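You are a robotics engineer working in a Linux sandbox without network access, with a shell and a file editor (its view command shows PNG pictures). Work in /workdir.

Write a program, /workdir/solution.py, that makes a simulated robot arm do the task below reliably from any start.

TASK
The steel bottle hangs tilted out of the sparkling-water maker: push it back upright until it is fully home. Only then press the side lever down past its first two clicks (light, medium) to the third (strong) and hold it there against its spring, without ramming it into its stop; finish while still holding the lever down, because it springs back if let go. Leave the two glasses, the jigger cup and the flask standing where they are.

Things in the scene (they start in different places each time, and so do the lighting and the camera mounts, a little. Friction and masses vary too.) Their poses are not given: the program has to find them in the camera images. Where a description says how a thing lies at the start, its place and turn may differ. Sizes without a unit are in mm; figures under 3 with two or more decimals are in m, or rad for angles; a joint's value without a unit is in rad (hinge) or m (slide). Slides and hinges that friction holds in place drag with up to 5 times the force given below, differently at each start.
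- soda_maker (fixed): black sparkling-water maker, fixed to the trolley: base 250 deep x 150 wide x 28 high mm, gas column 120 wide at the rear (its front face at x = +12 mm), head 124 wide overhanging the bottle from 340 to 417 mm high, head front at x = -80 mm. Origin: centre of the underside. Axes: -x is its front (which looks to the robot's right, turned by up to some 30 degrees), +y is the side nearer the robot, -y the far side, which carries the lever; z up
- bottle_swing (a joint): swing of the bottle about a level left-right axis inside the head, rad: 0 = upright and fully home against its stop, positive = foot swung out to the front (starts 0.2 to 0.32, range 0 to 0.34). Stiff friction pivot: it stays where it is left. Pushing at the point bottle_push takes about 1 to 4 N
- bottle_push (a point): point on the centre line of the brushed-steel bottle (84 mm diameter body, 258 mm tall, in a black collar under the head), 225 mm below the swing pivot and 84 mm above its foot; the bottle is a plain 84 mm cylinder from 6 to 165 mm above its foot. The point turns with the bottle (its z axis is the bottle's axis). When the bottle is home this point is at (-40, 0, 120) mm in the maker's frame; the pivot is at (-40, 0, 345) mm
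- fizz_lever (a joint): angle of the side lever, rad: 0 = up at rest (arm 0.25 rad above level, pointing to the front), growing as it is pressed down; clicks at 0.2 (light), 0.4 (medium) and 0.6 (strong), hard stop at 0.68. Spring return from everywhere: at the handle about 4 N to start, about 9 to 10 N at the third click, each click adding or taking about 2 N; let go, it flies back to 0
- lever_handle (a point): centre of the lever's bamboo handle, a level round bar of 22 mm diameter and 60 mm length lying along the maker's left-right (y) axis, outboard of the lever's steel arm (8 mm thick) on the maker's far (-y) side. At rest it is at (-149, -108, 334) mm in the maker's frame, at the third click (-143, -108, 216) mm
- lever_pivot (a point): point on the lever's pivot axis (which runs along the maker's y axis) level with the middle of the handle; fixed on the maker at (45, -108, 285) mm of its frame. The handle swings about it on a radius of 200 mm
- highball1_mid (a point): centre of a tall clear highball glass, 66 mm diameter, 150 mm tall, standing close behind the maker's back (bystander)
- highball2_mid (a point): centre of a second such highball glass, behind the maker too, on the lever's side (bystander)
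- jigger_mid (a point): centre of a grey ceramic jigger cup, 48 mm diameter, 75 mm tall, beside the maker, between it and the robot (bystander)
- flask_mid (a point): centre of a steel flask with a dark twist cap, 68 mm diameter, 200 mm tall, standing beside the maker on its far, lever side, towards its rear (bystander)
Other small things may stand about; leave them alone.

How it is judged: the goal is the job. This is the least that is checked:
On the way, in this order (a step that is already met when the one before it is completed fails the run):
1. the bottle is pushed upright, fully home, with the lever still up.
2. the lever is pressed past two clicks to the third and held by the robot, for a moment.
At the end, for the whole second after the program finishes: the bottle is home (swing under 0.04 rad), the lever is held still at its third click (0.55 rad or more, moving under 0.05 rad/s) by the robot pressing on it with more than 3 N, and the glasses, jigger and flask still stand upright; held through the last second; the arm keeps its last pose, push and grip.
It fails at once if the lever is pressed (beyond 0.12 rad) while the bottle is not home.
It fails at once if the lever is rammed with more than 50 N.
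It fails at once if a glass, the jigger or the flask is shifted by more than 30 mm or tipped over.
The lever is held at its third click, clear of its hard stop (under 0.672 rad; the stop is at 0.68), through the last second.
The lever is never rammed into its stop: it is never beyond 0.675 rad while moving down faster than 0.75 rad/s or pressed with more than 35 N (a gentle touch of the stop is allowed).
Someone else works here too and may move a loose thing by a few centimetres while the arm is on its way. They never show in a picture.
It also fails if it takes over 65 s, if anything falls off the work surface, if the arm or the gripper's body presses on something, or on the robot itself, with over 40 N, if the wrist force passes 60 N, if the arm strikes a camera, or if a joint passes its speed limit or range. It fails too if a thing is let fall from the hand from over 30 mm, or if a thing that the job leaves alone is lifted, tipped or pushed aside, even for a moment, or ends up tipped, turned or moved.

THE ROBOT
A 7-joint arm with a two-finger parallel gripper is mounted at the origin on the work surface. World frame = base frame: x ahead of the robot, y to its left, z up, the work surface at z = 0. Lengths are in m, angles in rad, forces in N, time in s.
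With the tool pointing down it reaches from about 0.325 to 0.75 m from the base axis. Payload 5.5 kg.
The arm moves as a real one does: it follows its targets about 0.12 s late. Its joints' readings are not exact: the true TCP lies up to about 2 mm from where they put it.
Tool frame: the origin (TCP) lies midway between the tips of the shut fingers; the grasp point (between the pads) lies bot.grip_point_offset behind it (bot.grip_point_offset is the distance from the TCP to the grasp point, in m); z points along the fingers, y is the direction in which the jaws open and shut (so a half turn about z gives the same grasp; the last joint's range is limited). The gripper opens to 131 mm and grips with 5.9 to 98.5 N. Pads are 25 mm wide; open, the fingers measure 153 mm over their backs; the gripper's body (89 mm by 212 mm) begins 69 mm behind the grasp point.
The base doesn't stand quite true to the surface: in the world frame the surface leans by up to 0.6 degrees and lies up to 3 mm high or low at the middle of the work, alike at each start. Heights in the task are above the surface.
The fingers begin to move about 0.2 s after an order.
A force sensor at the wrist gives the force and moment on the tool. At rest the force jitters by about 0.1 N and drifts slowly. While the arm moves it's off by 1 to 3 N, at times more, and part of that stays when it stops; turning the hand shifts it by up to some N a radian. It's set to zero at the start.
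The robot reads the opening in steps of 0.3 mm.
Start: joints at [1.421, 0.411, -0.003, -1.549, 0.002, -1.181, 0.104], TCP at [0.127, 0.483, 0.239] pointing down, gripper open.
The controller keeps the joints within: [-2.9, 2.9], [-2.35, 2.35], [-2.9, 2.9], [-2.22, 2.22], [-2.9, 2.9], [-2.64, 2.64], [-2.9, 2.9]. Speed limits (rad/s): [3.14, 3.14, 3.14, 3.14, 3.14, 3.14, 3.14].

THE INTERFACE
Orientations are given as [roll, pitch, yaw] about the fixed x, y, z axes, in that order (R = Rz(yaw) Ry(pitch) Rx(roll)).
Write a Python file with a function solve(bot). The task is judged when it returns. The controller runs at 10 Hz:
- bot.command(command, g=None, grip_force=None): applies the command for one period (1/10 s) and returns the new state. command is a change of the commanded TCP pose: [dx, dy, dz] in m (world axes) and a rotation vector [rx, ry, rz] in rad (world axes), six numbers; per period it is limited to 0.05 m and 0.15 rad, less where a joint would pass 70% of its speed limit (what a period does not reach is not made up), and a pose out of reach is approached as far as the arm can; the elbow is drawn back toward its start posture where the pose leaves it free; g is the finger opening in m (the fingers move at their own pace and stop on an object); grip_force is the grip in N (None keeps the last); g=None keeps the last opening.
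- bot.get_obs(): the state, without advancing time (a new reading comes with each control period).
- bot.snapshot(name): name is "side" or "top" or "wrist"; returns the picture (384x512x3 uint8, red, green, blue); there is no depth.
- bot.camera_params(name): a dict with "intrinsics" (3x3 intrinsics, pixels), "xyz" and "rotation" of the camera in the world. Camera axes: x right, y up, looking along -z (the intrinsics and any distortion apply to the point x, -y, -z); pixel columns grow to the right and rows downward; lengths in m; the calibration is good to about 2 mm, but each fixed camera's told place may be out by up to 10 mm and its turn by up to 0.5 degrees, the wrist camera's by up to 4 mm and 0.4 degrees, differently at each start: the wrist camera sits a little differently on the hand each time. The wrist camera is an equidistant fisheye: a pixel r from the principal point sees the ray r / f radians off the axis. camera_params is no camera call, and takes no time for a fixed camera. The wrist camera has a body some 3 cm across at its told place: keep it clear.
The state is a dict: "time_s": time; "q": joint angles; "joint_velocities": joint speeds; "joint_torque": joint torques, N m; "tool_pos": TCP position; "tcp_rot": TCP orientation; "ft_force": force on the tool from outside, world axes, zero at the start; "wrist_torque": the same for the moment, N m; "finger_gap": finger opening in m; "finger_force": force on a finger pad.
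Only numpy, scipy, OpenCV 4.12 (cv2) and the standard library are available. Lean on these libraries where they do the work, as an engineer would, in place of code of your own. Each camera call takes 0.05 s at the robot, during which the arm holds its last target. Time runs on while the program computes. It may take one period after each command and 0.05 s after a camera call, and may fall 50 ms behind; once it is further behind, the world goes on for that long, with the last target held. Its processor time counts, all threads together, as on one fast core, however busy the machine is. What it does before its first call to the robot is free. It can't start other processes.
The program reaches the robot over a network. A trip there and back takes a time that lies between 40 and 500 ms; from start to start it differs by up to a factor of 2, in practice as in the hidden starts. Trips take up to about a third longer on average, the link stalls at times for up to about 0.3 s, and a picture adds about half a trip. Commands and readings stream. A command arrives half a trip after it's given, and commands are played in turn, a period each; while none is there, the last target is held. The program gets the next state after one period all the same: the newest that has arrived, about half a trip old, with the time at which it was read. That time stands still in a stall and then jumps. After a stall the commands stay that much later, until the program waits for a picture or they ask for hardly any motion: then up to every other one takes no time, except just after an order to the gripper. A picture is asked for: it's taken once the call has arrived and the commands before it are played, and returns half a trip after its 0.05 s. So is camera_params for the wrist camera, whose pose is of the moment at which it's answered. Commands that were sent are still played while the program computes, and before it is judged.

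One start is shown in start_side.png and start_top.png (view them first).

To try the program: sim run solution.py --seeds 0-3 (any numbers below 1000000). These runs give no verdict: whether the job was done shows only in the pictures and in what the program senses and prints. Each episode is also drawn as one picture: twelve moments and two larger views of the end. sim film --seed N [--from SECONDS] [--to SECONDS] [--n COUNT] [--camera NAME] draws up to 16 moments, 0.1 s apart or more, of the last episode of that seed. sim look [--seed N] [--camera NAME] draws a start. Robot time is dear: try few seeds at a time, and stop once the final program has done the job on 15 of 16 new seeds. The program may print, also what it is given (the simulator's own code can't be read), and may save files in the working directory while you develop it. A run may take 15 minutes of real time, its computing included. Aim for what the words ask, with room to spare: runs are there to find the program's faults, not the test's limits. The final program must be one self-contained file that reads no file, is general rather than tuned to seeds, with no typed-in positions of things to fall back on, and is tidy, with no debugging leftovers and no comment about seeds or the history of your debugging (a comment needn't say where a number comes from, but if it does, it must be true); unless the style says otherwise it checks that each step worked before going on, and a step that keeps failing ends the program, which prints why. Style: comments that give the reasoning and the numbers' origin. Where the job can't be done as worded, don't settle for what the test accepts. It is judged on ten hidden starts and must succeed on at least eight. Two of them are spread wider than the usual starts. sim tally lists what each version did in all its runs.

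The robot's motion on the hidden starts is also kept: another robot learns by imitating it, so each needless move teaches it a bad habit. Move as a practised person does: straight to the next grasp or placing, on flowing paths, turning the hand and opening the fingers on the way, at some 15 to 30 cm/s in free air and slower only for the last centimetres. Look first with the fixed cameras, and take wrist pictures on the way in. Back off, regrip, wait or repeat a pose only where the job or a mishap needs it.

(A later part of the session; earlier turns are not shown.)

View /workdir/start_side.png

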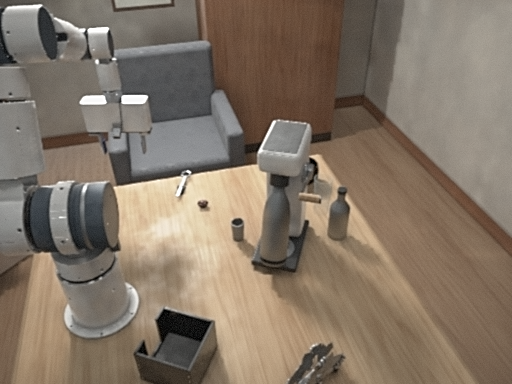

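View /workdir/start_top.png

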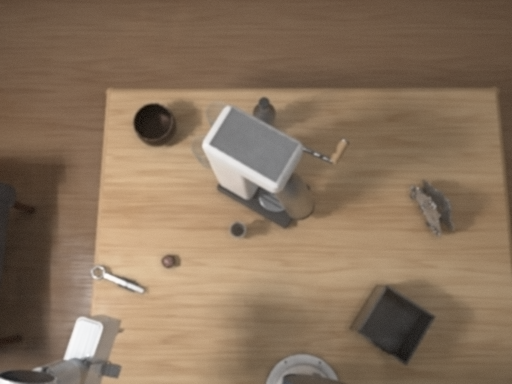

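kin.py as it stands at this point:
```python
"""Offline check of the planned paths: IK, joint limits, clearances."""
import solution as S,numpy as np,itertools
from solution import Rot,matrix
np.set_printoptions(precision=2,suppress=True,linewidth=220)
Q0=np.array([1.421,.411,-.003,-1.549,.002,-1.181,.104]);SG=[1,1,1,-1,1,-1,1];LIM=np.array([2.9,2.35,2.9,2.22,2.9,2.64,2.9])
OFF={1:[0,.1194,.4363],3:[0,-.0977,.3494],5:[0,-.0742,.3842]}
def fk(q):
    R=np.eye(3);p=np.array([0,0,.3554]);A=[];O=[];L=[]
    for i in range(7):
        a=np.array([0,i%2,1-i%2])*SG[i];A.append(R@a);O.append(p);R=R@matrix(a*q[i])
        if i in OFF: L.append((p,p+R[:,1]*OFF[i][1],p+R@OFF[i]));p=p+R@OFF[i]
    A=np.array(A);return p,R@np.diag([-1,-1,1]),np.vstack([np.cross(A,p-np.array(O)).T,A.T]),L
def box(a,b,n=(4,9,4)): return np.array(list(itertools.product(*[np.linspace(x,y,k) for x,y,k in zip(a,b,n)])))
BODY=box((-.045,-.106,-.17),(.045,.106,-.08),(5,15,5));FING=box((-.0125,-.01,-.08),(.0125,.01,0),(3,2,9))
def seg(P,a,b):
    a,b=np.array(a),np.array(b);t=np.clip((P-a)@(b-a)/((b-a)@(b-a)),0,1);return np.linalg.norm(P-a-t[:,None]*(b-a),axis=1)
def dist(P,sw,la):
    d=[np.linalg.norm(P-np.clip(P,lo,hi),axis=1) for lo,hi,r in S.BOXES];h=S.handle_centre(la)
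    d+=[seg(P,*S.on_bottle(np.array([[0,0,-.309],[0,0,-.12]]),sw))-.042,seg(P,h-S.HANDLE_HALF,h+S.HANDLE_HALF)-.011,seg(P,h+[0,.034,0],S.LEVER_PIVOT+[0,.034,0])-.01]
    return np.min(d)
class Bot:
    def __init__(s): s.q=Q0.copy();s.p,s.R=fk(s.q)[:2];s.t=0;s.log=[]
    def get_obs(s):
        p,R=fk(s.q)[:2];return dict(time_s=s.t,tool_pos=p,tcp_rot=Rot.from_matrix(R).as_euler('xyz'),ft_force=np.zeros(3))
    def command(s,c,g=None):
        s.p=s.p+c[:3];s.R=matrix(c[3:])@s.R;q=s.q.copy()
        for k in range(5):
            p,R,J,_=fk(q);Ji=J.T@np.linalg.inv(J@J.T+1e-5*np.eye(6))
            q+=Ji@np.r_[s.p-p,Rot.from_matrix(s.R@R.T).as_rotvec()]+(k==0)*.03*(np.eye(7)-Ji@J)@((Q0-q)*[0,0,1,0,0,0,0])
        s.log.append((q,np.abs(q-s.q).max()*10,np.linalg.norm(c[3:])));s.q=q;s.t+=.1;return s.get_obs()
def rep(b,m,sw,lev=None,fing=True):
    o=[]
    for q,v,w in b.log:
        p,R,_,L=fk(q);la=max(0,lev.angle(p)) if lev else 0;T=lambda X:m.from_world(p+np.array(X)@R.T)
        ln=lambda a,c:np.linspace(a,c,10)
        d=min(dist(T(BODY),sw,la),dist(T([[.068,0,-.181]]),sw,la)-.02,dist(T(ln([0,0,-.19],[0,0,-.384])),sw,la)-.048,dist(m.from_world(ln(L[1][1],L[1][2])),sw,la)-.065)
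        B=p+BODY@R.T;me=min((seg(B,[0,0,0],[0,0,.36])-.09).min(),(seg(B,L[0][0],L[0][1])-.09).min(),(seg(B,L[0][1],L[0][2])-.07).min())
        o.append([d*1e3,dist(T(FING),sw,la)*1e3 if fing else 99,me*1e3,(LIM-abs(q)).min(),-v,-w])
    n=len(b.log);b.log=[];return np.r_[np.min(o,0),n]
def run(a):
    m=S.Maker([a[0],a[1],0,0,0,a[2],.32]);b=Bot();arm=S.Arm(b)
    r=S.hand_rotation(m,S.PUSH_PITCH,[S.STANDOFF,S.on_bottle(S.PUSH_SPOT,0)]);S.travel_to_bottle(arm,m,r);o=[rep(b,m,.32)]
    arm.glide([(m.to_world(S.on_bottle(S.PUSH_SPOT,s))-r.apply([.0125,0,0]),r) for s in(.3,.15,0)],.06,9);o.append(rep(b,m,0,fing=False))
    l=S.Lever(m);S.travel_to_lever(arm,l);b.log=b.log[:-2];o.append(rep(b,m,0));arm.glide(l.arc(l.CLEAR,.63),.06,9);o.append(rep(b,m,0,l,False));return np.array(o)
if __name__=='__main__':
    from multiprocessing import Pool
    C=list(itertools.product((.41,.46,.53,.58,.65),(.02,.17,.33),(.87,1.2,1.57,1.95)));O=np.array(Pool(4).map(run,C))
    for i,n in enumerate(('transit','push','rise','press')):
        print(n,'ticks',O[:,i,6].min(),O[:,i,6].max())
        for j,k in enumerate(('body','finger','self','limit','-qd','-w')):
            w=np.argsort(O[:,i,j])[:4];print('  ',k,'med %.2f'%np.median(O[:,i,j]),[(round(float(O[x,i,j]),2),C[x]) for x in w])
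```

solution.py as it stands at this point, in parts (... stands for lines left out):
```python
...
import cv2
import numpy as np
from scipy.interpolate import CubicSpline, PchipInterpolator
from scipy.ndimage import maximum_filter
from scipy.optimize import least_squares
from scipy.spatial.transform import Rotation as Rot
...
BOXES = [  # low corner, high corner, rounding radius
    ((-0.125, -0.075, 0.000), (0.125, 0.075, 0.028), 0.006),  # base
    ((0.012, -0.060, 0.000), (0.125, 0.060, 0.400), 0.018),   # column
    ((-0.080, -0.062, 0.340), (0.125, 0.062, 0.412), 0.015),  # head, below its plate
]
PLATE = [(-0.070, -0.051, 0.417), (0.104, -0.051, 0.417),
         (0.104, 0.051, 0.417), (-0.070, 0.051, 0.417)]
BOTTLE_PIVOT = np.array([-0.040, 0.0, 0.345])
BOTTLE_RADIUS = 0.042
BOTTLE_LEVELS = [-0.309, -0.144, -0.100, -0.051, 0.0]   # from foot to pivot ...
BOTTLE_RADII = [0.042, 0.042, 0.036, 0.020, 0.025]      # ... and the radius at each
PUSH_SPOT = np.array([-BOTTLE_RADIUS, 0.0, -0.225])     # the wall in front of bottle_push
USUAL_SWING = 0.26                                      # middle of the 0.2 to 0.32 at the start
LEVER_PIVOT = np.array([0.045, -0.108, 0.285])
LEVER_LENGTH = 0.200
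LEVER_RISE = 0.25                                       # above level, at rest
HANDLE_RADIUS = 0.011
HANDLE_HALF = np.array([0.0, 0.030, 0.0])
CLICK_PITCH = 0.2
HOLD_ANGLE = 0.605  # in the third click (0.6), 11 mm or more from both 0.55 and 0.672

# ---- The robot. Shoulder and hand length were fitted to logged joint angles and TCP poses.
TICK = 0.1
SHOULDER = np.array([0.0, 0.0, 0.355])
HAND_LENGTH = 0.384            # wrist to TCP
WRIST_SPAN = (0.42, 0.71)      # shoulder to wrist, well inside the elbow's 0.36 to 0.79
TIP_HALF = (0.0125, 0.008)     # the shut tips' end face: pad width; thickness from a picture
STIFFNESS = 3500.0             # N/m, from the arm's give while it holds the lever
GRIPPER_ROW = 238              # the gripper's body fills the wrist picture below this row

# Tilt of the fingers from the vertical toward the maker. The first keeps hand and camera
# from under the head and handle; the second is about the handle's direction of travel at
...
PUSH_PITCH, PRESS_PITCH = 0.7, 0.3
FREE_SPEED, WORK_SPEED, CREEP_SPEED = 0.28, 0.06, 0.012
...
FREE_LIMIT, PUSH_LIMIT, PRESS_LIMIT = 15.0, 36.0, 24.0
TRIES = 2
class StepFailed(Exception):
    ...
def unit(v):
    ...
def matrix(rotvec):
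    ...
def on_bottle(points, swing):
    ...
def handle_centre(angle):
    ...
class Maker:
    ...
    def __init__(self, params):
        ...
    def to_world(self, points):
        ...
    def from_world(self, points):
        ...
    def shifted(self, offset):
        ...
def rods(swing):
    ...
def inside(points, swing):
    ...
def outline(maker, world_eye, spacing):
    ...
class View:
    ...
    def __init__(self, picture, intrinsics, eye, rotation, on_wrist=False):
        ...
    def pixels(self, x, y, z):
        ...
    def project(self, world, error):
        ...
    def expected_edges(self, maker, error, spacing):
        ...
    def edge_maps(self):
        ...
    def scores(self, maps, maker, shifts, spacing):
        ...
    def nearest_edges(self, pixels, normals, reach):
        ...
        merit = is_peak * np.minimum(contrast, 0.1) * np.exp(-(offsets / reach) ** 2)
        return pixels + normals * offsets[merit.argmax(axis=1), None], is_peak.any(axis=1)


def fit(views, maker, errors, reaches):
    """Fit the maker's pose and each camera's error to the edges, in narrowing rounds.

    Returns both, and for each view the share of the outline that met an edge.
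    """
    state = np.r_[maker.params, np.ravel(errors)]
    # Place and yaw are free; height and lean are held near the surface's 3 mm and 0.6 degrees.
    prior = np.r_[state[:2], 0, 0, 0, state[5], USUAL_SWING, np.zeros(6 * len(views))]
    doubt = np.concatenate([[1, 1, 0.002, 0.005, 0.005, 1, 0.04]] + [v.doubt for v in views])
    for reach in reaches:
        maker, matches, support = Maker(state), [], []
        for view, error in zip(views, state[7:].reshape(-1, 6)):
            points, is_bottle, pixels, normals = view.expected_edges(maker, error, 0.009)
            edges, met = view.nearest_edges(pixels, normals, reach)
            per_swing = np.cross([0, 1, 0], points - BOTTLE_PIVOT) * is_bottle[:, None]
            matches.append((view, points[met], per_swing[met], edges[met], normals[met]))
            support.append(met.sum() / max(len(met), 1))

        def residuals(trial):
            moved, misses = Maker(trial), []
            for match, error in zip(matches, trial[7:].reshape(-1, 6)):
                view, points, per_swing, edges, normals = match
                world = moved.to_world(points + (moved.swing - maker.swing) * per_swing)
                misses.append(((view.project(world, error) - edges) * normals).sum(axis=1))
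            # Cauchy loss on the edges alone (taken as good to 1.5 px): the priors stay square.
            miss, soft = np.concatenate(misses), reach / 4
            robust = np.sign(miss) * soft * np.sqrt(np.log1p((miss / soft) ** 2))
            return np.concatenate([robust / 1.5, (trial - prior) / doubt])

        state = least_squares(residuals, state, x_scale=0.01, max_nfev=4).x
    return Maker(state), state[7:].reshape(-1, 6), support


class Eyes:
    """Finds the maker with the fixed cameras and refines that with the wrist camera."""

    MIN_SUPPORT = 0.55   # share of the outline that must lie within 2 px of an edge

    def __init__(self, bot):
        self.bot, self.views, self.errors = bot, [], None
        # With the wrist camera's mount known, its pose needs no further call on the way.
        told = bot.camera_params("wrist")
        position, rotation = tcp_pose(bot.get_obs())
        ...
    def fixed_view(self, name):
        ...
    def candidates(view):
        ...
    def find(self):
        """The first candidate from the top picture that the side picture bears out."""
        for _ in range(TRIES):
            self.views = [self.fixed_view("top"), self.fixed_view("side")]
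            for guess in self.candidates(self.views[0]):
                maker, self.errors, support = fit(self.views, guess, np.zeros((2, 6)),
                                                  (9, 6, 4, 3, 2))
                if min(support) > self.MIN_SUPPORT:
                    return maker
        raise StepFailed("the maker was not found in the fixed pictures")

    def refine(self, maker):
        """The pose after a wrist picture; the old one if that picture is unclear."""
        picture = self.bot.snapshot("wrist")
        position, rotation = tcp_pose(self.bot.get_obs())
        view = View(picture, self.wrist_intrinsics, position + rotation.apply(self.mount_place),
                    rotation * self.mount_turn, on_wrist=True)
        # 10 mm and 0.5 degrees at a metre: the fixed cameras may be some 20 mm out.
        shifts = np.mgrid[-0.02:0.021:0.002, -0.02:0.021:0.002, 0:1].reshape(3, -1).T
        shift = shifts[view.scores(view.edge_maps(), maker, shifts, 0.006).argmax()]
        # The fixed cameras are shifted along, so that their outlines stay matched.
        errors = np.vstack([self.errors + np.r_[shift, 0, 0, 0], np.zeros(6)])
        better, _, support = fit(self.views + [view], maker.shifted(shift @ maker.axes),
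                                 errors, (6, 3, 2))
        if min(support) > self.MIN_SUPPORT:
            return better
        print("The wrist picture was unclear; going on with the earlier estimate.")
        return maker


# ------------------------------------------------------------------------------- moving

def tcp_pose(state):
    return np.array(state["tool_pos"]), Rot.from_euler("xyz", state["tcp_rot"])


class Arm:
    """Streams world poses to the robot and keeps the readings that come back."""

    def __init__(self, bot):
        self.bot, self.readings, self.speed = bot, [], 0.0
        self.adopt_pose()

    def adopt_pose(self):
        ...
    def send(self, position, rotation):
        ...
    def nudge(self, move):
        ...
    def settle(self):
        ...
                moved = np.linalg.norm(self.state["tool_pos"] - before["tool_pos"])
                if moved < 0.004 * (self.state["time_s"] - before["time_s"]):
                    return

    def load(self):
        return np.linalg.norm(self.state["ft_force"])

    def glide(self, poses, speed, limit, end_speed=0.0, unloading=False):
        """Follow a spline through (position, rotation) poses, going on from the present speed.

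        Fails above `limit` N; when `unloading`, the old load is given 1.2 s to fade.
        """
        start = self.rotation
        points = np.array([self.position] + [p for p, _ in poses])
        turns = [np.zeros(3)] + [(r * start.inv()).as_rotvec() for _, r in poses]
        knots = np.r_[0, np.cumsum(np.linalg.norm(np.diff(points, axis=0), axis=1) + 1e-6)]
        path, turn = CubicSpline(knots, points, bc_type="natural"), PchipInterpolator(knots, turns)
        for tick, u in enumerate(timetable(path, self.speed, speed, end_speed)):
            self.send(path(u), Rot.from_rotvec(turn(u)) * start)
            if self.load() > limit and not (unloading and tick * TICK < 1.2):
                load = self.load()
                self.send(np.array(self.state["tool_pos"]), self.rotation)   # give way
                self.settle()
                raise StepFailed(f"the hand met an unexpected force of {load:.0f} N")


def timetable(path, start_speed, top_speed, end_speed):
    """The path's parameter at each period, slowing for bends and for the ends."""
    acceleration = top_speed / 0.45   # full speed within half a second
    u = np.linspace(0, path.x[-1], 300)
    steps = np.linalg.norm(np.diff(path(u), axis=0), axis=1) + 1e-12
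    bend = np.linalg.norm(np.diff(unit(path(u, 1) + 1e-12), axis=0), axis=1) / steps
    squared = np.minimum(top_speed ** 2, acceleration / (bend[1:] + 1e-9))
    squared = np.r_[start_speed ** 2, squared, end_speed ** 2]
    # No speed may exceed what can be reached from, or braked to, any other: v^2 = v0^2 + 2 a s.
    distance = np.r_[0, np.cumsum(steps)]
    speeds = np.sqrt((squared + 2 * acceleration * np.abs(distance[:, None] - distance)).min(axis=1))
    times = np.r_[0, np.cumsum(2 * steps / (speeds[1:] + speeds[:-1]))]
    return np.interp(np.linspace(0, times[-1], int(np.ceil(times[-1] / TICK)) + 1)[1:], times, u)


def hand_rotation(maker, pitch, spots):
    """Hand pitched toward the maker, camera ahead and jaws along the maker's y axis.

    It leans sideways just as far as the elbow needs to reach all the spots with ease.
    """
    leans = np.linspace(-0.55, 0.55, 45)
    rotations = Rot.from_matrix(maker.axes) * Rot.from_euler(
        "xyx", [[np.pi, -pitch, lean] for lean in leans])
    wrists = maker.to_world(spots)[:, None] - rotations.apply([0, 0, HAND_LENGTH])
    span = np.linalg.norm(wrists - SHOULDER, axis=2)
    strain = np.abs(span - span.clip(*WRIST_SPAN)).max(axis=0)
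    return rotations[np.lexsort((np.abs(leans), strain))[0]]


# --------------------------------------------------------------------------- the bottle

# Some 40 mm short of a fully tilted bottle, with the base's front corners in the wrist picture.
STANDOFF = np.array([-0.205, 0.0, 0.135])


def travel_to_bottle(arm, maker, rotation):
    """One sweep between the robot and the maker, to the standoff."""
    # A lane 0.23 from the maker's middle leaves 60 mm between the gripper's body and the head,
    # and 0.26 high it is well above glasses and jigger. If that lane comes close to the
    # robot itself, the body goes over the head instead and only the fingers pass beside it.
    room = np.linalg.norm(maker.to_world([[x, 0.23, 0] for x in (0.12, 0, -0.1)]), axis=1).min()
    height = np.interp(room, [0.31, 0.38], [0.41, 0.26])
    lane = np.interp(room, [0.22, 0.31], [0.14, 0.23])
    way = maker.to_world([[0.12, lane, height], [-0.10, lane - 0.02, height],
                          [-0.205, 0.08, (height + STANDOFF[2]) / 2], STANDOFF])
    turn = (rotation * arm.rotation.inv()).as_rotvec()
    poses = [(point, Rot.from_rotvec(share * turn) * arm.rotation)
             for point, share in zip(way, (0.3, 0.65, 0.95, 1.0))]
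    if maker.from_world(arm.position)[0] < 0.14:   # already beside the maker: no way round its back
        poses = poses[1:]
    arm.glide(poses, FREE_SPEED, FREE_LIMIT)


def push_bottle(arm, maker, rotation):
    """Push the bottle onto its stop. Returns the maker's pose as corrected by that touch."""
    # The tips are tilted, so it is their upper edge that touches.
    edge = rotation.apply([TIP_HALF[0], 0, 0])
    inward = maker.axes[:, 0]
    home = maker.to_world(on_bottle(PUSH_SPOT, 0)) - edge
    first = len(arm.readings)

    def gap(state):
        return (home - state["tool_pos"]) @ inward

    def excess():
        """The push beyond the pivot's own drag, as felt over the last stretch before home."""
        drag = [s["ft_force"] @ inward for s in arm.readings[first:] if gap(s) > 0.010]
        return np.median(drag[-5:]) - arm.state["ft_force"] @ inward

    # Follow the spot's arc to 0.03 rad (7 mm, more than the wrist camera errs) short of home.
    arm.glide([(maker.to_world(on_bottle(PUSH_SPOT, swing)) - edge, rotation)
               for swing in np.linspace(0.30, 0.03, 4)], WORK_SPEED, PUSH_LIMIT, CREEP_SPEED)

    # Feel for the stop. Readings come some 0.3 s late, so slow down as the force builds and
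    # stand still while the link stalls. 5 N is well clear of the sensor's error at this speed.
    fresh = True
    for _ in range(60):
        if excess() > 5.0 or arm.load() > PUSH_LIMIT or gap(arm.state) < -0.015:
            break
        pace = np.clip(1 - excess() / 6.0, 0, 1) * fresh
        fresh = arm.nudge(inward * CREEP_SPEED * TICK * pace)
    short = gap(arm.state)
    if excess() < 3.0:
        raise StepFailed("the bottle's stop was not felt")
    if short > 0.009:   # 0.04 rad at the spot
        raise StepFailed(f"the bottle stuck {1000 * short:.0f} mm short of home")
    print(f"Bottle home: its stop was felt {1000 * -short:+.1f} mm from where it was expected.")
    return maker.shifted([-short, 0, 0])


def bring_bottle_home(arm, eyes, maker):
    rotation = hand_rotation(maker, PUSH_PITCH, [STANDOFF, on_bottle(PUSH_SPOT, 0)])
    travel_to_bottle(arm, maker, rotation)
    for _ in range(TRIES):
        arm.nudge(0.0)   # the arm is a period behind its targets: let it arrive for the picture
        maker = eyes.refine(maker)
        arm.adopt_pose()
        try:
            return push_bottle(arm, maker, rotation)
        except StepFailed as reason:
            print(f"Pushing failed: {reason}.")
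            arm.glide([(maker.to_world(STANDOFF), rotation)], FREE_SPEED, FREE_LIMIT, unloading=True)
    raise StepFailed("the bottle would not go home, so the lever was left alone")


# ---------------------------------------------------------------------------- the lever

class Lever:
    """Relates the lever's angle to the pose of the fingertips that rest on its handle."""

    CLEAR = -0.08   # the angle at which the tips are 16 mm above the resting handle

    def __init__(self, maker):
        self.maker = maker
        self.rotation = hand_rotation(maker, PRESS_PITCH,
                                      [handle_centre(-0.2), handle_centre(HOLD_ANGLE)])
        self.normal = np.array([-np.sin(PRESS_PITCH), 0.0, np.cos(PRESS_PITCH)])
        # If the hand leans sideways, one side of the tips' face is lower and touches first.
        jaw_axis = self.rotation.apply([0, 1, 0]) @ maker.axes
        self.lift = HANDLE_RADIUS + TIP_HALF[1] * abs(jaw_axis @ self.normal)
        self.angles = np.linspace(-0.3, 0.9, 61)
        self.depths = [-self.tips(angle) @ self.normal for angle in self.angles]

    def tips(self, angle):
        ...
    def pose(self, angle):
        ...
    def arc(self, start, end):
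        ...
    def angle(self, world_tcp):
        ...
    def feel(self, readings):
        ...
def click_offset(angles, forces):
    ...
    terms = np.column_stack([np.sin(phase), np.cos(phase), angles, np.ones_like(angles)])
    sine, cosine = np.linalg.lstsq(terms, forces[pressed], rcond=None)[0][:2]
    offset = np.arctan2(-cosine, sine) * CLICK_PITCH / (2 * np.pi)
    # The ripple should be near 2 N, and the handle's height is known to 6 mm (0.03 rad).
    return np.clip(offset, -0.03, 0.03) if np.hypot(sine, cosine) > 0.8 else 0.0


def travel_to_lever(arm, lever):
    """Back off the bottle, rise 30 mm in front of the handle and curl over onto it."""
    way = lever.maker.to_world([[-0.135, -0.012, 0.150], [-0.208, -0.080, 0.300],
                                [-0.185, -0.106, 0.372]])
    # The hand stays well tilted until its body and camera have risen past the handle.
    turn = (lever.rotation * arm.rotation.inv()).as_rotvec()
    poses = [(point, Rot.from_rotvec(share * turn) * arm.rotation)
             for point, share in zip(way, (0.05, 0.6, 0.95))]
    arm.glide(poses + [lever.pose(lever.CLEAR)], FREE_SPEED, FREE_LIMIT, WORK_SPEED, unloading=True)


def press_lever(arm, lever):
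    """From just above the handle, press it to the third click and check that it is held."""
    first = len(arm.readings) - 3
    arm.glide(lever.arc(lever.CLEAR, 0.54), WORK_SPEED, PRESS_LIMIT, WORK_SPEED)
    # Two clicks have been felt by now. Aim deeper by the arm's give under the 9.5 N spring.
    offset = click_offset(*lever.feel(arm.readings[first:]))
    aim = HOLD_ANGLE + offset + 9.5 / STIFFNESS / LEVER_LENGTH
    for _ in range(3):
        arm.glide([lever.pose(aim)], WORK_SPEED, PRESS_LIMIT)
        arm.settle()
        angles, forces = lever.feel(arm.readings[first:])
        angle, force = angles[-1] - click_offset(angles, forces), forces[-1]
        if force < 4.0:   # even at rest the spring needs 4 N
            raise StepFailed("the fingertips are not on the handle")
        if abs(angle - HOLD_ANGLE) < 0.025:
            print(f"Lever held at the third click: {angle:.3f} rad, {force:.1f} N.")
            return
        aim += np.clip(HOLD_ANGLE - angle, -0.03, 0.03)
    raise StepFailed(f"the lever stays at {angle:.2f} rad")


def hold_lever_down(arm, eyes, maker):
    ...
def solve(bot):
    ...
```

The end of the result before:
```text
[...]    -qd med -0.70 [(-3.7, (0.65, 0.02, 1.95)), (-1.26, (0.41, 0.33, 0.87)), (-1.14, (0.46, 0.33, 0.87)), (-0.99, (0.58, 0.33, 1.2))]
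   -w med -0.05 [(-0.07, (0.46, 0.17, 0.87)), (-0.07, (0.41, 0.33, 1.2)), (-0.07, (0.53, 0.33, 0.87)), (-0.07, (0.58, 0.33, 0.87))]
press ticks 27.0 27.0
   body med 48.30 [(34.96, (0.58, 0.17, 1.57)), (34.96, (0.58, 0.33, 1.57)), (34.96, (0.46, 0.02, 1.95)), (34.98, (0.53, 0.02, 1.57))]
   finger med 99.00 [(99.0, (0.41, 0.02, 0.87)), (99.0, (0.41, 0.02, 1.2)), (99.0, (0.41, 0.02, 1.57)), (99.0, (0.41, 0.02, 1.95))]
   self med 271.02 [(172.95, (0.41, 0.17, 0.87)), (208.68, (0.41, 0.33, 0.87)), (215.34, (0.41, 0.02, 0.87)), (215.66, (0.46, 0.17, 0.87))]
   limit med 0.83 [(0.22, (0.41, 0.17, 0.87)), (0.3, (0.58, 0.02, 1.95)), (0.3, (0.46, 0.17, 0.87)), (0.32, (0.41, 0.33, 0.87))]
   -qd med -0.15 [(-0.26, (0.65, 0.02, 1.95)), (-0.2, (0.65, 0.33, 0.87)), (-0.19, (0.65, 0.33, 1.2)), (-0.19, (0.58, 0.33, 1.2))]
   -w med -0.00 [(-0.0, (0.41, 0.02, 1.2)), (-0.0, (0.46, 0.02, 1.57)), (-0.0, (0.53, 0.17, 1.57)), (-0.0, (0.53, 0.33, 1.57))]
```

```bash
cd /workdir; python3 - <<'E'
s=open('solution.py').read()
def R(a,b):
    global s
    assert s.count(a)==1,a
    s=s.replace(a,b)
R('''    MIN_SUPPORT = 0.55   # share of the outline that must lie within 2 px of an edge
''','''    # Share of the outline within 2 px of an edge. In sample pictures true fits had over 0.8,
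    # and fits that were more than 20 mm out had about 0.5 at most.
    SURE_SUPPORT, MIN_SUPPORT = 0.8, 0.6
''')
R('''            for guess in self.candidates(self.views[0]):
                maker, self.errors, support = fit(self.views, guess, np.zeros((2, 6)),
                                                  (9, 6, 4, 3, 2))
                if min(support) > self.MIN_SUPPORT:
                    return maker
''','''            fits = []
            for guess in self.candidates(self.views[0]):
                fits.append(fit(self.views, guess, np.zeros((2, 6)), (9, 6, 4, 3, 2)))
                if fits[-1][2] > self.SURE_SUPPORT:
                    break
            maker, self.errors, support = max(fits, key=lambda result: result[2])
            if support > self.MIN_SUPPORT:
                return maker
''')
R('The first candidate from the top picture that the side picture bears out.','The candidate from the top picture that both pictures bear out best.')
R('if min(support) > self.MIN_SUPPORT:','if support > self.MIN_SUPPORT:')
R('state[7:].reshape(-1, 6), support\n','state[7:].reshape(-1, 6), min(support)\n')
R('and for each view the share of the outline that met an edge.','and the share of the outline that met an edge in the poorest view.')
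R('''        path, turn = CubicSpline(knots, points, bc_type="natural"), PchipInterpolator(knots, turns)
        for tick, u in enumerate(timetable(path, self.speed, speed, end_speed)):
            self.send(path(u), Rot.from_rotvec(turn(u)) * start)
''','''        place, turn = CubicSpline(knots, points, bc_type="natural"), PchipInterpolator(knots, turns)

        def path(share):
            return place(share * knots[-1]), Rot.from_rotvec(turn(share * knots[-1])) * start

        for tick, share in enumerate(timetable(path, self.speed, speed, end_speed)):
            self.send(*path(share))
''')
a=s.index('def timetable');b=s.index('# --------------------------------------------------------------------------- the bottle')
s=s[:a]+'''def timetable(path, start_speed, top_speed, end_speed):
    """How far along the path (0 to 1) the hand is to be at each period."""
    acceleration = top_speed / 0.45   # full speed within half a second
    shares = np.linspace(0, 1, 300)
    points, rotations = path(shares)
    steps = np.linalg.norm(np.diff(points, axis=0), axis=1) + 1e-12
    distance = np.r_[0, np.cumsum(steps)]

    def per_metre(values):
        return np.linalg.norm(np.gradient(values, distance, axis=0), axis=1) + 1e-9

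    # Slow down in bends, and where the hand would tip or the wrist circle the base at over
    # 1 rad/s: the controller drops motion that asks over 2.2 rad/s of a joint.
    pointing = rotations.apply([0, 0, 1])
    bearing = unit((points - HAND_LENGTH * pointing)[:, :2])
    bend = per_metre(np.gradient(points, distance, axis=0))
    caps = np.minimum.reduce([np.sqrt(acceleration / bend), 1 / per_metre(pointing),
                              1 / per_metre(bearing)]).clip(0, top_speed)
    caps[[0, -1]] = start_speed, end_speed
    # No speed may exceed what can be reached from, or braked to, any cap: v^2 = v0^2 + 2 a s.
    apart = np.abs(distance[:, None] - distance)
    speeds = np.sqrt((caps ** 2 + 2 * acceleration * apart).min(axis=1))
    times = np.r_[0, np.cumsum(2 * steps / (speeds[1:] + speeds[:-1]))]
    periods = int(np.ceil(times[-1] / TICK))
    return np.interp(np.linspace(0, times[-1], periods + 1)[1:], times, shares)


'''+s[b:]
R('''    rotation = hand_rotation(maker, PUSH_PITCH, [STANDOFF, on_bottle(PUSH_SPOT, 0)])
''','''    rotation = push_rotation(maker)
''')
R('''def travel_to_bottle(''','''def push_rotation(maker):
    """Hand pitched toward the maker with the camera ahead, facing it about squarely.

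    Headings under 1.2 would fold the elbow to its limit, and over 1.6 use up the last joint.
    """
    return Rot.from_euler("xyz", [np.pi, -PUSH_PITCH, np.clip(maker.params[5], 1.2, 1.6)])


def travel_to_bottle(''')
R('''    edge = rotation.apply([TIP_HALF[0], 0, 0])
    inward = maker.axes[:, 0]
''','''    # If the hand is askew, a point off that edge's middle meets the round wall a little sooner.
    inward, across = maker.axes[:, 0], np.linspace(-TIP_HALF[1], TIP_HALF[1], 9)
    sooner = np.max(across * (rotation.apply([0, 1, 0]) @ inward) - across ** 2 / (2 * BOTTLE_RADIUS))
    edge = rotation.apply([TIP_HALF[0], 0, 0]) + sooner * inward
''')
R('''class Lever:''','''def press_rotation(maker):
    """Hand pitched toward the maker with the pads' width across the handle.

    For a distant handle it also leans outward, just enough to spare the elbow a full stretch.
    """
    above = maker.to_world(handle_centre(-0.2))
    for lean in np.linspace(0, 0.55, 23):
        rotation = Rot.from_matrix(maker.axes) * Rot.from_euler("xyx", [np.pi, -PRESS_PITCH, -lean])
        if np.linalg.norm(above - rotation.apply([0, 0, HAND_LENGTH]) - SHOULDER) < WRIST_REACH:
            break
    return rotation


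class Lever:''')
R('''hand_rotation(maker, PRESS_PITCH,
                                      [handle_centre(-0.2), handle_centre(HOLD_ANGLE)])''','press_rotation(maker)')
R("WRIST_SPAN = (0.42, 0.71)      # shoulder to wrist, well inside the elbow's 0.36 to 0.79","WRIST_REACH = 0.71             # shoulder to wrist, well short of the straight arm's 0.79")
R("[[-0.135, -0.012, 0.150], [-0.208, -0.080, 0.300],","[[-0.140, -0.012, 0.150], [-0.212, -0.080, 0.300],")
R("(0.05, 0.6, 0.95)","(0.0, 0.5, 0.95)")
open('solution.py','w').write(s)
k=open('kin.py').read()
k=k.replace("S.hand_rotation(m,S.PUSH_PITCH,[S.STANDOFF,S.on_bottle(S.PUSH_SPOT,0)])","S.push_rotation(m)").replace("-v,-w]","-v,2.22-abs(q[3])]").replace("'-w'","'elbow'")
open('kin.py','w').write(k)
E
OMP_NUM_THREADS=1 python3 kin.py; python3 - <<'E'
from kin import *
import pickle
log,_,_=pickle.load(open('data/r6.pkl','rb'))
b=Bot()
for i,(t,p,r,o) in enumerate(log):
    b.command(np.r_[p-b.p,Rot.from_matrix(matrix(r)@b.R.T).as_rotvec()])
    if i%20==0 and i+2<len(log): print(b.q,log[i+2][3]['q'])
E
```

```text
transit ticks 23.0 44.0
   body med 45.09 [(-7.89, (0.65, 0.02, 1.95)), (15.0, (0.53, 0.33, 0.87)), (16.63, (0.58, 0.33, 0.87)), (17.13, (0.65, 0.33, 0.87))]
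   finger med 41.15 [(23.89, (0.65, 0.02, 1.95)), (39.55, (0.58, 0.02, 1.95)), (39.55, (0.65, 0.17, 1.95)), (39.55, (0.65, 0.33, 1.95))]
   self med 139.09 [(-18.1, (0.41, 0.17, 0.87)), (24.23, (0.46, 0.17, 0.87)), (28.95, (0.41, 0.17, 1.2)), (31.35, (0.41, 0.02, 0.87))]
   limit med 0.38 [(-0.43, (0.41, 0.33, 0.87)), (-0.33, (0.41, 0.33, 1.2)), (-0.16, (0.41, 0.17, 0.87)), (-0.05, (0.46, 0.17, 0.87))]
   -qd med -1.56 [(-14.08, (0.65, 0.02, 1.95)), (-6.91, (0.41, 0.33, 1.57)), (-5.9, (0.41, 0.33, 0.87)), (-3.7, (0.41, 0.02, 0.87))]
   elbow med 0.41 [(-0.43, (0.41, 0.33, 0.87)), (-0.33, (0.41, 0.33, 1.2)), (-0.16, (0.41, 0.17, 0.87)), (-0.05, (0.46, 0.17, 0.87))]
push ticks 23.0 23.0
   body med 25.56 [(16.92, (0.65, 0.02, 1.95)), (24.14, (0.46, 0.02, 1.95)), (24.14, (0.53, 0.33, 1.95)), (24.14, (0.53, 0.17, 1.95))]
   finger med 99.00 [(99.0, (0.41, 0.02, 0.87)), (99.0, (0.41, 0.02, 1.2)), (99.0, (0.41, 0.02, 1.57)), (99.0, (0.41, 0.02, 1.95))]
   self med 239.70 [(59.6, (0.41, 0.17, 0.87)), (62.14, (0.41, 0.33, 0.87)), (101.76, (0.41, 0.33, 1.2)), (106.21, (0.46, 0.17, 0.87))]
   limit med 0.51 [(-0.51, (0.41, 0.33, 1.2)), (-0.49, (0.41, 0.33, 0.87)), (-0.18, (0.41, 0.17, 0.87)), (-0.13, (0.41, 0.17, 1.2))]
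   -qd med -0.14 [(-7.06, (0.65, 0.02, 1.95)), (-0.75, (0.58, 0.02, 1.95)), (-0.5, (0.41, 0.33, 1.2)), (-0.5, (0.41, 0.17, 1.2))]
   elbow med 0.61 [(-0.38, (0.41, 0.33, 0.87)), (-0.31, (0.41, 0.33, 1.2)), (-0.18, (0.41, 0.17, 0.87)), (-0.13, (0.41, 0.17, 1.2))]
rise ticks 17.0 17.0
   body med 28.33 [(19.87, (0.65, 0.02, 1.95)), (26.52, (0.58, 0.02, 1.95)), (26.53, (0.65, 0.17, 1.95)), (26.53, (0.65, 0.33, 1.95))]
   finger med 2.32 [(0.28, (0.58, 0.02, 1.95)), (0.28, (0.65, 0.02, 1.95)), (0.28, (0.65, 0.17, 1.95)), (0.28, (0.65, 0.33, 1.95))]
   self med 224.46 [(4.37, (0.65, 0.02, 1.95)), (90.7, (0.41, 0.17, 0.87)), (90.73, (0.41, 0.33, 0.87)), (134.78, (0.41, 0.17, 1.2))]
   limit med 0.52 [(-101.8, (0.65, 0.02, 1.95)), (-0.49, (0.41, 0.33, 1.2)), (-0.47, (0.41, 0.33, 0.87)), (-0.17, (0.41, 0.17, 0.87))]
   -qd med -0.89 [(-709.85, (0.65, 0.02, 1.95)), (-4.6, (0.65, 0.17, 1.95)), (-4.23, (0.58, 0.02, 1.95)), (-2.09, (0.65, 0.02, 1.57))]
   elbow med 0.64 [(-101.8, (0.65, 0.02, 1.95)), (-0.2, (0.41, 0.33, 0.87)), (-0.19, (0.41, 0.33, 1.2)), (-0.17, (0.41, 0.17, 0.87))]
press ticks 27.0 27.0
   body med 48.30 [(-9.38, (0.58, 0.02, 1.95)), (32.51, (0.65, 0.02, 1.57)), (34.96, (0.46, 0.02, 1.95)), (34.96, (0.58, 0.17, 1.57))]
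   finger med 99.00 [(99.0, (0.41, 0.02, 0.87)), (99.0, (0.41, 0.02, 1.2)), (99.0, (0.41, 0.02, 1.57)), (99.0, (0.41, 0.02, 1.95))]
   self med 259.92 [(146.14, (0.65, 0.02, 1.95)), (148.99, (0.65, 0.02, 1.57)), (155.87, (0.58, 0.02, 1.95)), (166.19, (0.41, 0.17, 0.87))]
   limit med 0.82 [(-99.27, (0.65, 0.02, 1.95)), (0.05, (0.41, 0.33, 1.57)), (0.06, (0.41, 0.33, 1.2)), (0.16, (0.41, 0.17, 0.87))]
   -qd med -0.15 [(-4.2, (0.65, 0.02, 1.95)), (-0.27, (0.41, 0.33, 1.2)), (-0.27, (0.41, 0.33, 0.87)), (-0.2, (0.65, 0.33, 0.87))]
   elbow med 1.03 [(-99.27, (0.65, 0.02, 1.95)), (0.16, (0.41, 0.17, 0.87)), (0.17, (0.41, 0.33, 0.87)), (0.29, (0.46, 0.17, 0.87))]
[ 1.42  0.41 -0.   -1.55  0.   -1.18  0.1 ] [ 1.42  0.41 -0.   -1.55  0.   -1.18  0.1 ]
[ 0.69  0.08 -0.27 -1.43  0.33 -1.45 -0.99] [ 0.71  0.08 -0.24 -1.43  0.31 -1.44 -0.94]
[-0.37  0.63 -0.23 -1.29  0.73 -1.62 -2.19] [-0.46  0.58 -0.07 -1.35  0.66 -1.57 -2.14]
[-0.34  0.85 -0.11 -1.31  0.75 -1.35 -2.24] [-0.51  0.77  0.19 -1.42  0.57 -1.24 -2.12]
[-0.24  0.82 -0.08 -1.4   0.79 -1.24 -2.2 ] [-0.46  0.73  0.28 -1.53  0.57 -1.11 -2.06]
[-0.2   0.82 -0.06 -1.44  0.81 -1.18 -2.18] [-0.42  0.73  0.3  -1.57  0.59 -1.03 -2.03]
[-0.19  0.81 -0.04 -1.45  0.81 -1.16 -2.17] [-0.42  0.73  0.31 -1.58  0.59 -1.02 -2.02]
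[-0.13  0.68 -0.15 -0.96  0.35 -1.56 -1.76] [-0.36  0.56  0.23 -1.22  0.2  -1.41 -1.69]
[ 0.14  0.81 -0.08 -0.51  0.06 -1.82 -1.39] [-0.03  0.67  0.4  -0.72 -0.25 -1.79 -1.26]
[ 0.15  0.79 -0.1  -0.67  0.07 -1.69 -1.41] [-0.02  0.66  0.34 -0.84 -0.21 -1.66 -1.27]
[ 0.15  0.78 -0.1  -0.79  0.07 -1.57 -1.42] [-0.02  0.66  0.28 -0.95 -0.18 -1.55 -1.29]
[ 0.16  0.79 -0.09 -0.89  0.07 -1.46 -1.41] [ 0.    0.68  0.24 -1.03 -0.16 -1.44 -1.29]
```

```bash
cd /workdir; sed -i 's/(k==0)\*.03\*(np.eye(7)-Ji@J)@((Q0-q)\*\[0,0,1,0,0,0,0\])/(k==0)*(np.eye(7)-Ji@J)@((Q0-q)*WN)/; s/^OFF=/WN=np.ones(7)*.1\nOFF=/' kin.py; OMP_NUM_THREADS=1 python3 - <<'E'
import kin
from kin import *
import pickle
log,_,_=pickle.load(open('data/r6.pkl','rb'))
for w in ([1]*7,[0,1,1,1,1,1,0],[1,1,1,1,1,1,0],[0,1,1,1,1,1,1],[1,1,1,1,0,0,0]):
  for g in (.03,.1,.25,.5):
    kin.WN=np.array(w)*g;b=Bot();e=[]
    for i,(t,p,r,o) in enumerate(log[:-2]):
        b.command(np.r_[p-b.p,Rot.from_matrix(matrix(r)@b.R.T).as_rotvec()]);e.append(b.q[2]-log[i+2][3]['q'][2])
    print(w,g,np.abs(e).mean().round(3))
E
```

```text
[1, 1, 1, 1, 1, 1, 1] 0.03 0.127
[1, 1, 1, 1, 1, 1, 1] 0.1 0.09
[1, 1, 1, 1, 1, 1, 1] 0.25 0.087
[1, 1, 1, 1, 1, 1, 1] 0.5 0.087
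[0, 1, 1, 1, 1, 1, 0] 0.03 0.038
[0, 1, 1, 1, 1, 1, 0] 0.1 0.034
[0, 1, 1, 1, 1, 1, 0] 0.25 0.056
[0, 1, 1, 1, 1, 1, 0] 0.5 0.064
[1, 1, 1, 1, 1, 1, 0] 0.03 0.333
[1, 1, 1, 1, 1, 1, 0] 0.1 0.305
[1, 1, 1, 1, 1, 1, 0] 0.25 0.299
[1, 1, 1, 1, 1, 1, 0] 0.5 0.297
[0, 1, 1, 1, 1, 1, 1] 0.03 0.299
[0, 1, 1, 1, 1, 1, 1] 0.1 0.449
[0, 1, 1, 1, 1, 1, 1] 0.25 0.493
[0, 1, 1, 1, 1, 1, 1] 0.5 0.506
[1, 1, 1, 1, 0, 0, 0] 0.03 0.486
[1, 1, 1, 1, 0, 0, 0] 0.1 0.437
[1, 1, 1, 1, 0, 0, 0] 0.25 0.426
[1, 1, 1, 1, 0, 0, 0] 0.5 0.423
```

```bash
cd /workdir; sed -i 's/^WN=.*/WN=np.array([0,1,1,1,1,1,0])*.06/' kin.py; python3 - <<'E'
s=open('solution.py').read()
def R(a,b):
    global s
    assert s.count(a)==1,a
    s=s.replace(a,b)
a=s.index('def push_rotation');b=s.index('def travel_to_bottle')
s=s[:a]+'''def push_rotation(maker):
    """Hand pitched toward the maker with the camera ahead.

    It faces the maker as squarely as the elbow allows at both ends of the push, and heads
    no further left than 1.7 rad, which keeps the last joint inside its range.
    """
    skews = np.linspace(-0.7, 0.7, 57)
    rotations = Rot.from_euler("xyz", [[np.pi, -PUSH_PITCH, min(maker.params[5] + skew, 1.7)]
                                       for skew in skews])
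    ends = maker.to_world([STANDOFF, on_bottle(PUSH_SPOT, 0)])
    span = np.array([wrist_span(end, rotations) for end in ends])
    strain = np.abs(span - span.clip(*EASY_SPAN)).max(axis=0)
    return rotations[np.lexsort((np.abs(skews), strain))[0]]


'''+s[b:]
R("WRIST_REACH = 0.71             # shoulder to wrist, well short of the straight arm's 0.79","EASY_SPAN = (0.42, 0.70)       # shoulder to wrist, well inside the elbow's 0.36 to 0.79")
R("np.linalg.norm(above - rotation.apply([0, 0, HAND_LENGTH]) - SHOULDER) < WRIST_REACH","wrist_span(above, rotation) < EASY_SPAN[1]")
R('''class Arm:''','''def wrist_span(position, rotation):
    """Distance from shoulder to wrist at a TCP pose: it sets how far the elbow bends."""
    return np.linalg.norm(position - rotation.apply([0, 0, HAND_LENGTH]) - SHOULDER, axis=-1)


class Arm:''')
R("(0.0, 0.5, 0.95)","(0.05, 0.65, 0.95)")
open('solution.py','w').write(s)
E
cat >> kin.py <<'E'
    for c,o in zip(C,O):
        m=o.min(0)
        if m[0]<20 or m[2]<30 or m[3]<.03 or m[4]<-2.1: print(c,m[[0,2,3,4]],o.argmin(0)[[0,2,3,4]])
E
OMP_NUM_THREADS=1 python3 kin.py | grep '^(\|ticks'
```

```text
transit ticks 23.0 45.0
push ticks 23.0 23.0
rise ticks 17.0 17.0
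press ticks 27.0 27.0
(0.41, 0.02, 0.87) [11.79 38.41  0.15 -2.27] [2 0 0 0]
(0.41, 0.02, 1.2) [26.66 90.46  0.29 -2.11] [1 0 0 0]
(0.41, 0.02, 1.95) [25.54 83.14  0.36 -2.48] [1 0 2 0]
(0.41, 0.17, 0.87) [ 3.04 10.59  0.11 -0.85] [2 0 0 0]
(0.41, 0.17, 1.2) [21.18 55.96  0.24 -2.34] [2 0 0 0]
(0.41, 0.33, 0.87) [ 3.03 48.72  0.01 -1.99] [2 0 0 2]
(0.41, 0.33, 1.2) [11.79 60.09  0.2  -2.48] [2 0 0 0]
(0.41, 0.33, 1.57) [26.67 90.27  0.32 -6.42] [1 0 1 0]
(0.41, 0.33, 1.95) [ 25.54 136.38   0.46  -2.12] [1 0 1 0]
(0.46, 0.17, 0.87) [ 3.04 55.46  0.21 -2.9 ] [2 0 0 0]
(0.46, 0.17, 1.2) [26.18 72.36  0.32 -2.82] [1 0 1 0]
(0.46, 0.33, 0.87) [ 3.03 90.99  0.1  -1.75] [2 0 0 2]
(0.46, 0.33, 1.2) [18.68 98.79  0.19 -1.66] [2 0 0 0]
(0.46, 0.33, 1.57) [ 26.68 112.87   0.42  -2.34] [1 0 0 0]
(0.53, 0.17, 0.87) [11.79 98.5   0.23 -1.51] [2 0 0 0]
(0.53, 0.17, 1.2) [ 26.68 102.37   0.37  -2.69] [1 0 1 0]
(0.53, 0.33, 0.87) [  3.04 154.81   0.23  -1.74] [2 0 0 0]
(0.58, 0.02, 1.95) [ 16.89 122.28   0.43  -1.59] [1 0 0 0]
(0.58, 0.33, 0.87) [  8.07 186.93   0.26  -1.72] [2 0 0 0]
(0.65, 0.02, 1.95) [ 16.89 166.18   0.35  -2.88] [1 0 0 2]
(0.65, 0.17, 1.95) [ 16.89 215.3    0.47  -1.12] [1 0 0 0]
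(0.65, 0.33, 0.87) [ 18.55 231.67   0.26  -1.73] [0 0 0 0]
```

```bash
cd /workdir; python3 - <<'E'
s=open('solution.py').read()
def R(a,b):
    global s
    assert s.count(a)==1,a
    s=s.replace(a,b)
a=s.index('def travel_to_bottle');b=s.index('def push_bottle')
s=s[:a]+'''def travel_to_bottle(arm, maker, rotation):
    """One sweep past the maker's near side, to the standoff."""
    # A lane 0.23 from the maker's middle leaves 60 mm between the gripper's body and the head,
    # and at 0.26 high it is well above glasses and jigger. The arm can't work that low close to
    # its own base: there the lane rises until it clears the 0.417 head, and moves over it.
    room = np.linalg.norm(maker.to_world([[x, 0.23, 0] for x in (0.12, 0, -0.1)]), axis=1).min()
    height = np.interp(room, [0.23, 0.27, 0.34, 0.40], [0.46, 0.42, 0.40, 0.26])
    lane = 0.23 - max(0.35 - room, 0)
    way = [[0.12, lane + 0.01, height], [-0.11, lane - 0.02, height],
           [-0.22, 0.08, (height + STANDOFF[2]) / 2], STANDOFF]
    # The hand tips late, since tipping it early would draw the wrist in over the base.
    shares = [0.1, 0.4, 0.9, 1.0]
    # A hand that starts about level with the maker's back has no use for the first point.
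    skip = int(maker.from_world(arm.position)[0] < 0.16)
    arm.glide(arm.turning(maker.to_world(way[skip:]), rotation, shares[skip:]),
              FREE_SPEED, FREE_LIMIT)


'''+s[b:]
a=s.index('def travel_to_lever');b=s.index('def press_lever')
s=s[:a]+'''def travel_to_lever(arm, lever):
    """Back off the bottle, rise in front of the handle and curl over onto it."""
    # The hand stays tilted while its body and camera pass the handle. If it is askew, one
    # end of that body reaches toward the handle, and the rise keeps further out.
    skew = max(arm.rotation.apply([0, 1, 0]) @ lever.maker.axes[:, 0], 0)
    way = lever.maker.to_world([[-0.140 - 0.03 * skew, -0.012, 0.150],
                                [-0.212 - 0.02 * skew, -0.080, 0.300], [-0.185, -0.106, 0.372]])
    poses = arm.turning(way, lever.rotation, [0.05, 0.65, 0.95]) + [lever.pose(lever.CLEAR)]
    arm.glide(poses, FREE_SPEED, FREE_LIMIT, WORK_SPEED, unloading=True)


'''+s[b:]
R('''    def glide(''','''    def turning(self, points, rotation, shares):
        """Poses at the points, with the given shares of the turn to `rotation` done."""
        turn = (rotation * self.rotation.inv()).as_rotvec()
        return [(point, Rot.from_rotvec(share * turn) * self.rotation)
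                for point, share in zip(points, shares)]

    def glide(''')
open('solution.py','w').write(s)
E
OMP_NUM_THREADS=1 python3 kin.py | grep '^(\|ticks\|finger'
```

```text
transit ticks 24.0 47.0
   finger med 40.28 [(38.06, (0.46, 0.33, 0.87)), (38.06, (0.65, 0.02, 1.95)), (38.06, (0.41, 0.33, 0.87)), (38.06, (0.53, 0.33, 0.87))]
push ticks 23.0 23.0
   finger med 99.00 [(99.0, (0.41, 0.02, 0.87)), (99.0, (0.41, 0.02, 1.2)), (99.0, (0.41, 0.02, 1.57)), (99.0, (0.41, 0.02, 1.95))]
rise ticks 17.0 18.0
   finger med 1.95 [(-3.0, (0.58, 0.02, 1.95)), (-3.0, (0.65, 0.02, 1.95)), (-2.99, (0.65, 0.17, 1.95)), (-2.47, (0.46, 0.17, 0.87))]
press ticks 27.0 27.0
   finger med 99.00 [(99.0, (0.41, 0.02, 0.87)), (99.0, (0.41, 0.02, 1.2)), (99.0, (0.41, 0.02, 1.57)), (99.0, (0.41, 0.02, 1.95))]
(0.41, 0.17, 0.87) [11.06  4.82  0.11 -1.06] [2 0 0 0]
(0.41, 0.33, 0.87) [11.06 36.25  0.01 -2.22] [2 0 0 0]
(0.41, 0.33, 1.2) [21.06 58.85  0.26 -4.47] [2 0 0 0]
(0.41, 0.33, 1.57) [ 26.67 114.39   0.32  -2.34] [1 0 1 0]
(0.46, 0.17, 0.87) [11.06 50.04  0.24 -3.61] [2 0 0 0]
(0.46, 0.33, 0.87) [11.06 79.02  0.08 -1.78] [2 0 0 0]
(0.53, 0.17, 0.87) [19.11 93.89  0.3  -1.84] [0 0 0 0]
(0.53, 0.33, 0.87) [ 11.06 141.85   0.21  -1.74] [2 0 0 0]
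(0.58, 0.02, 1.95) [ 16.89 148.82   0.49  -1.26] [1 0 3 0]
(0.58, 0.33, 0.87) [ 16.75 176.4    0.24  -1.79] [0 0 0 0]
(0.65, 0.02, 1.95) [ 16.89 162.73   0.38  -2.87] [1 0 0 2]
(0.65, 0.17, 1.95) [ 16.89 221.     0.51  -0.98] [1 0 0 0]
```

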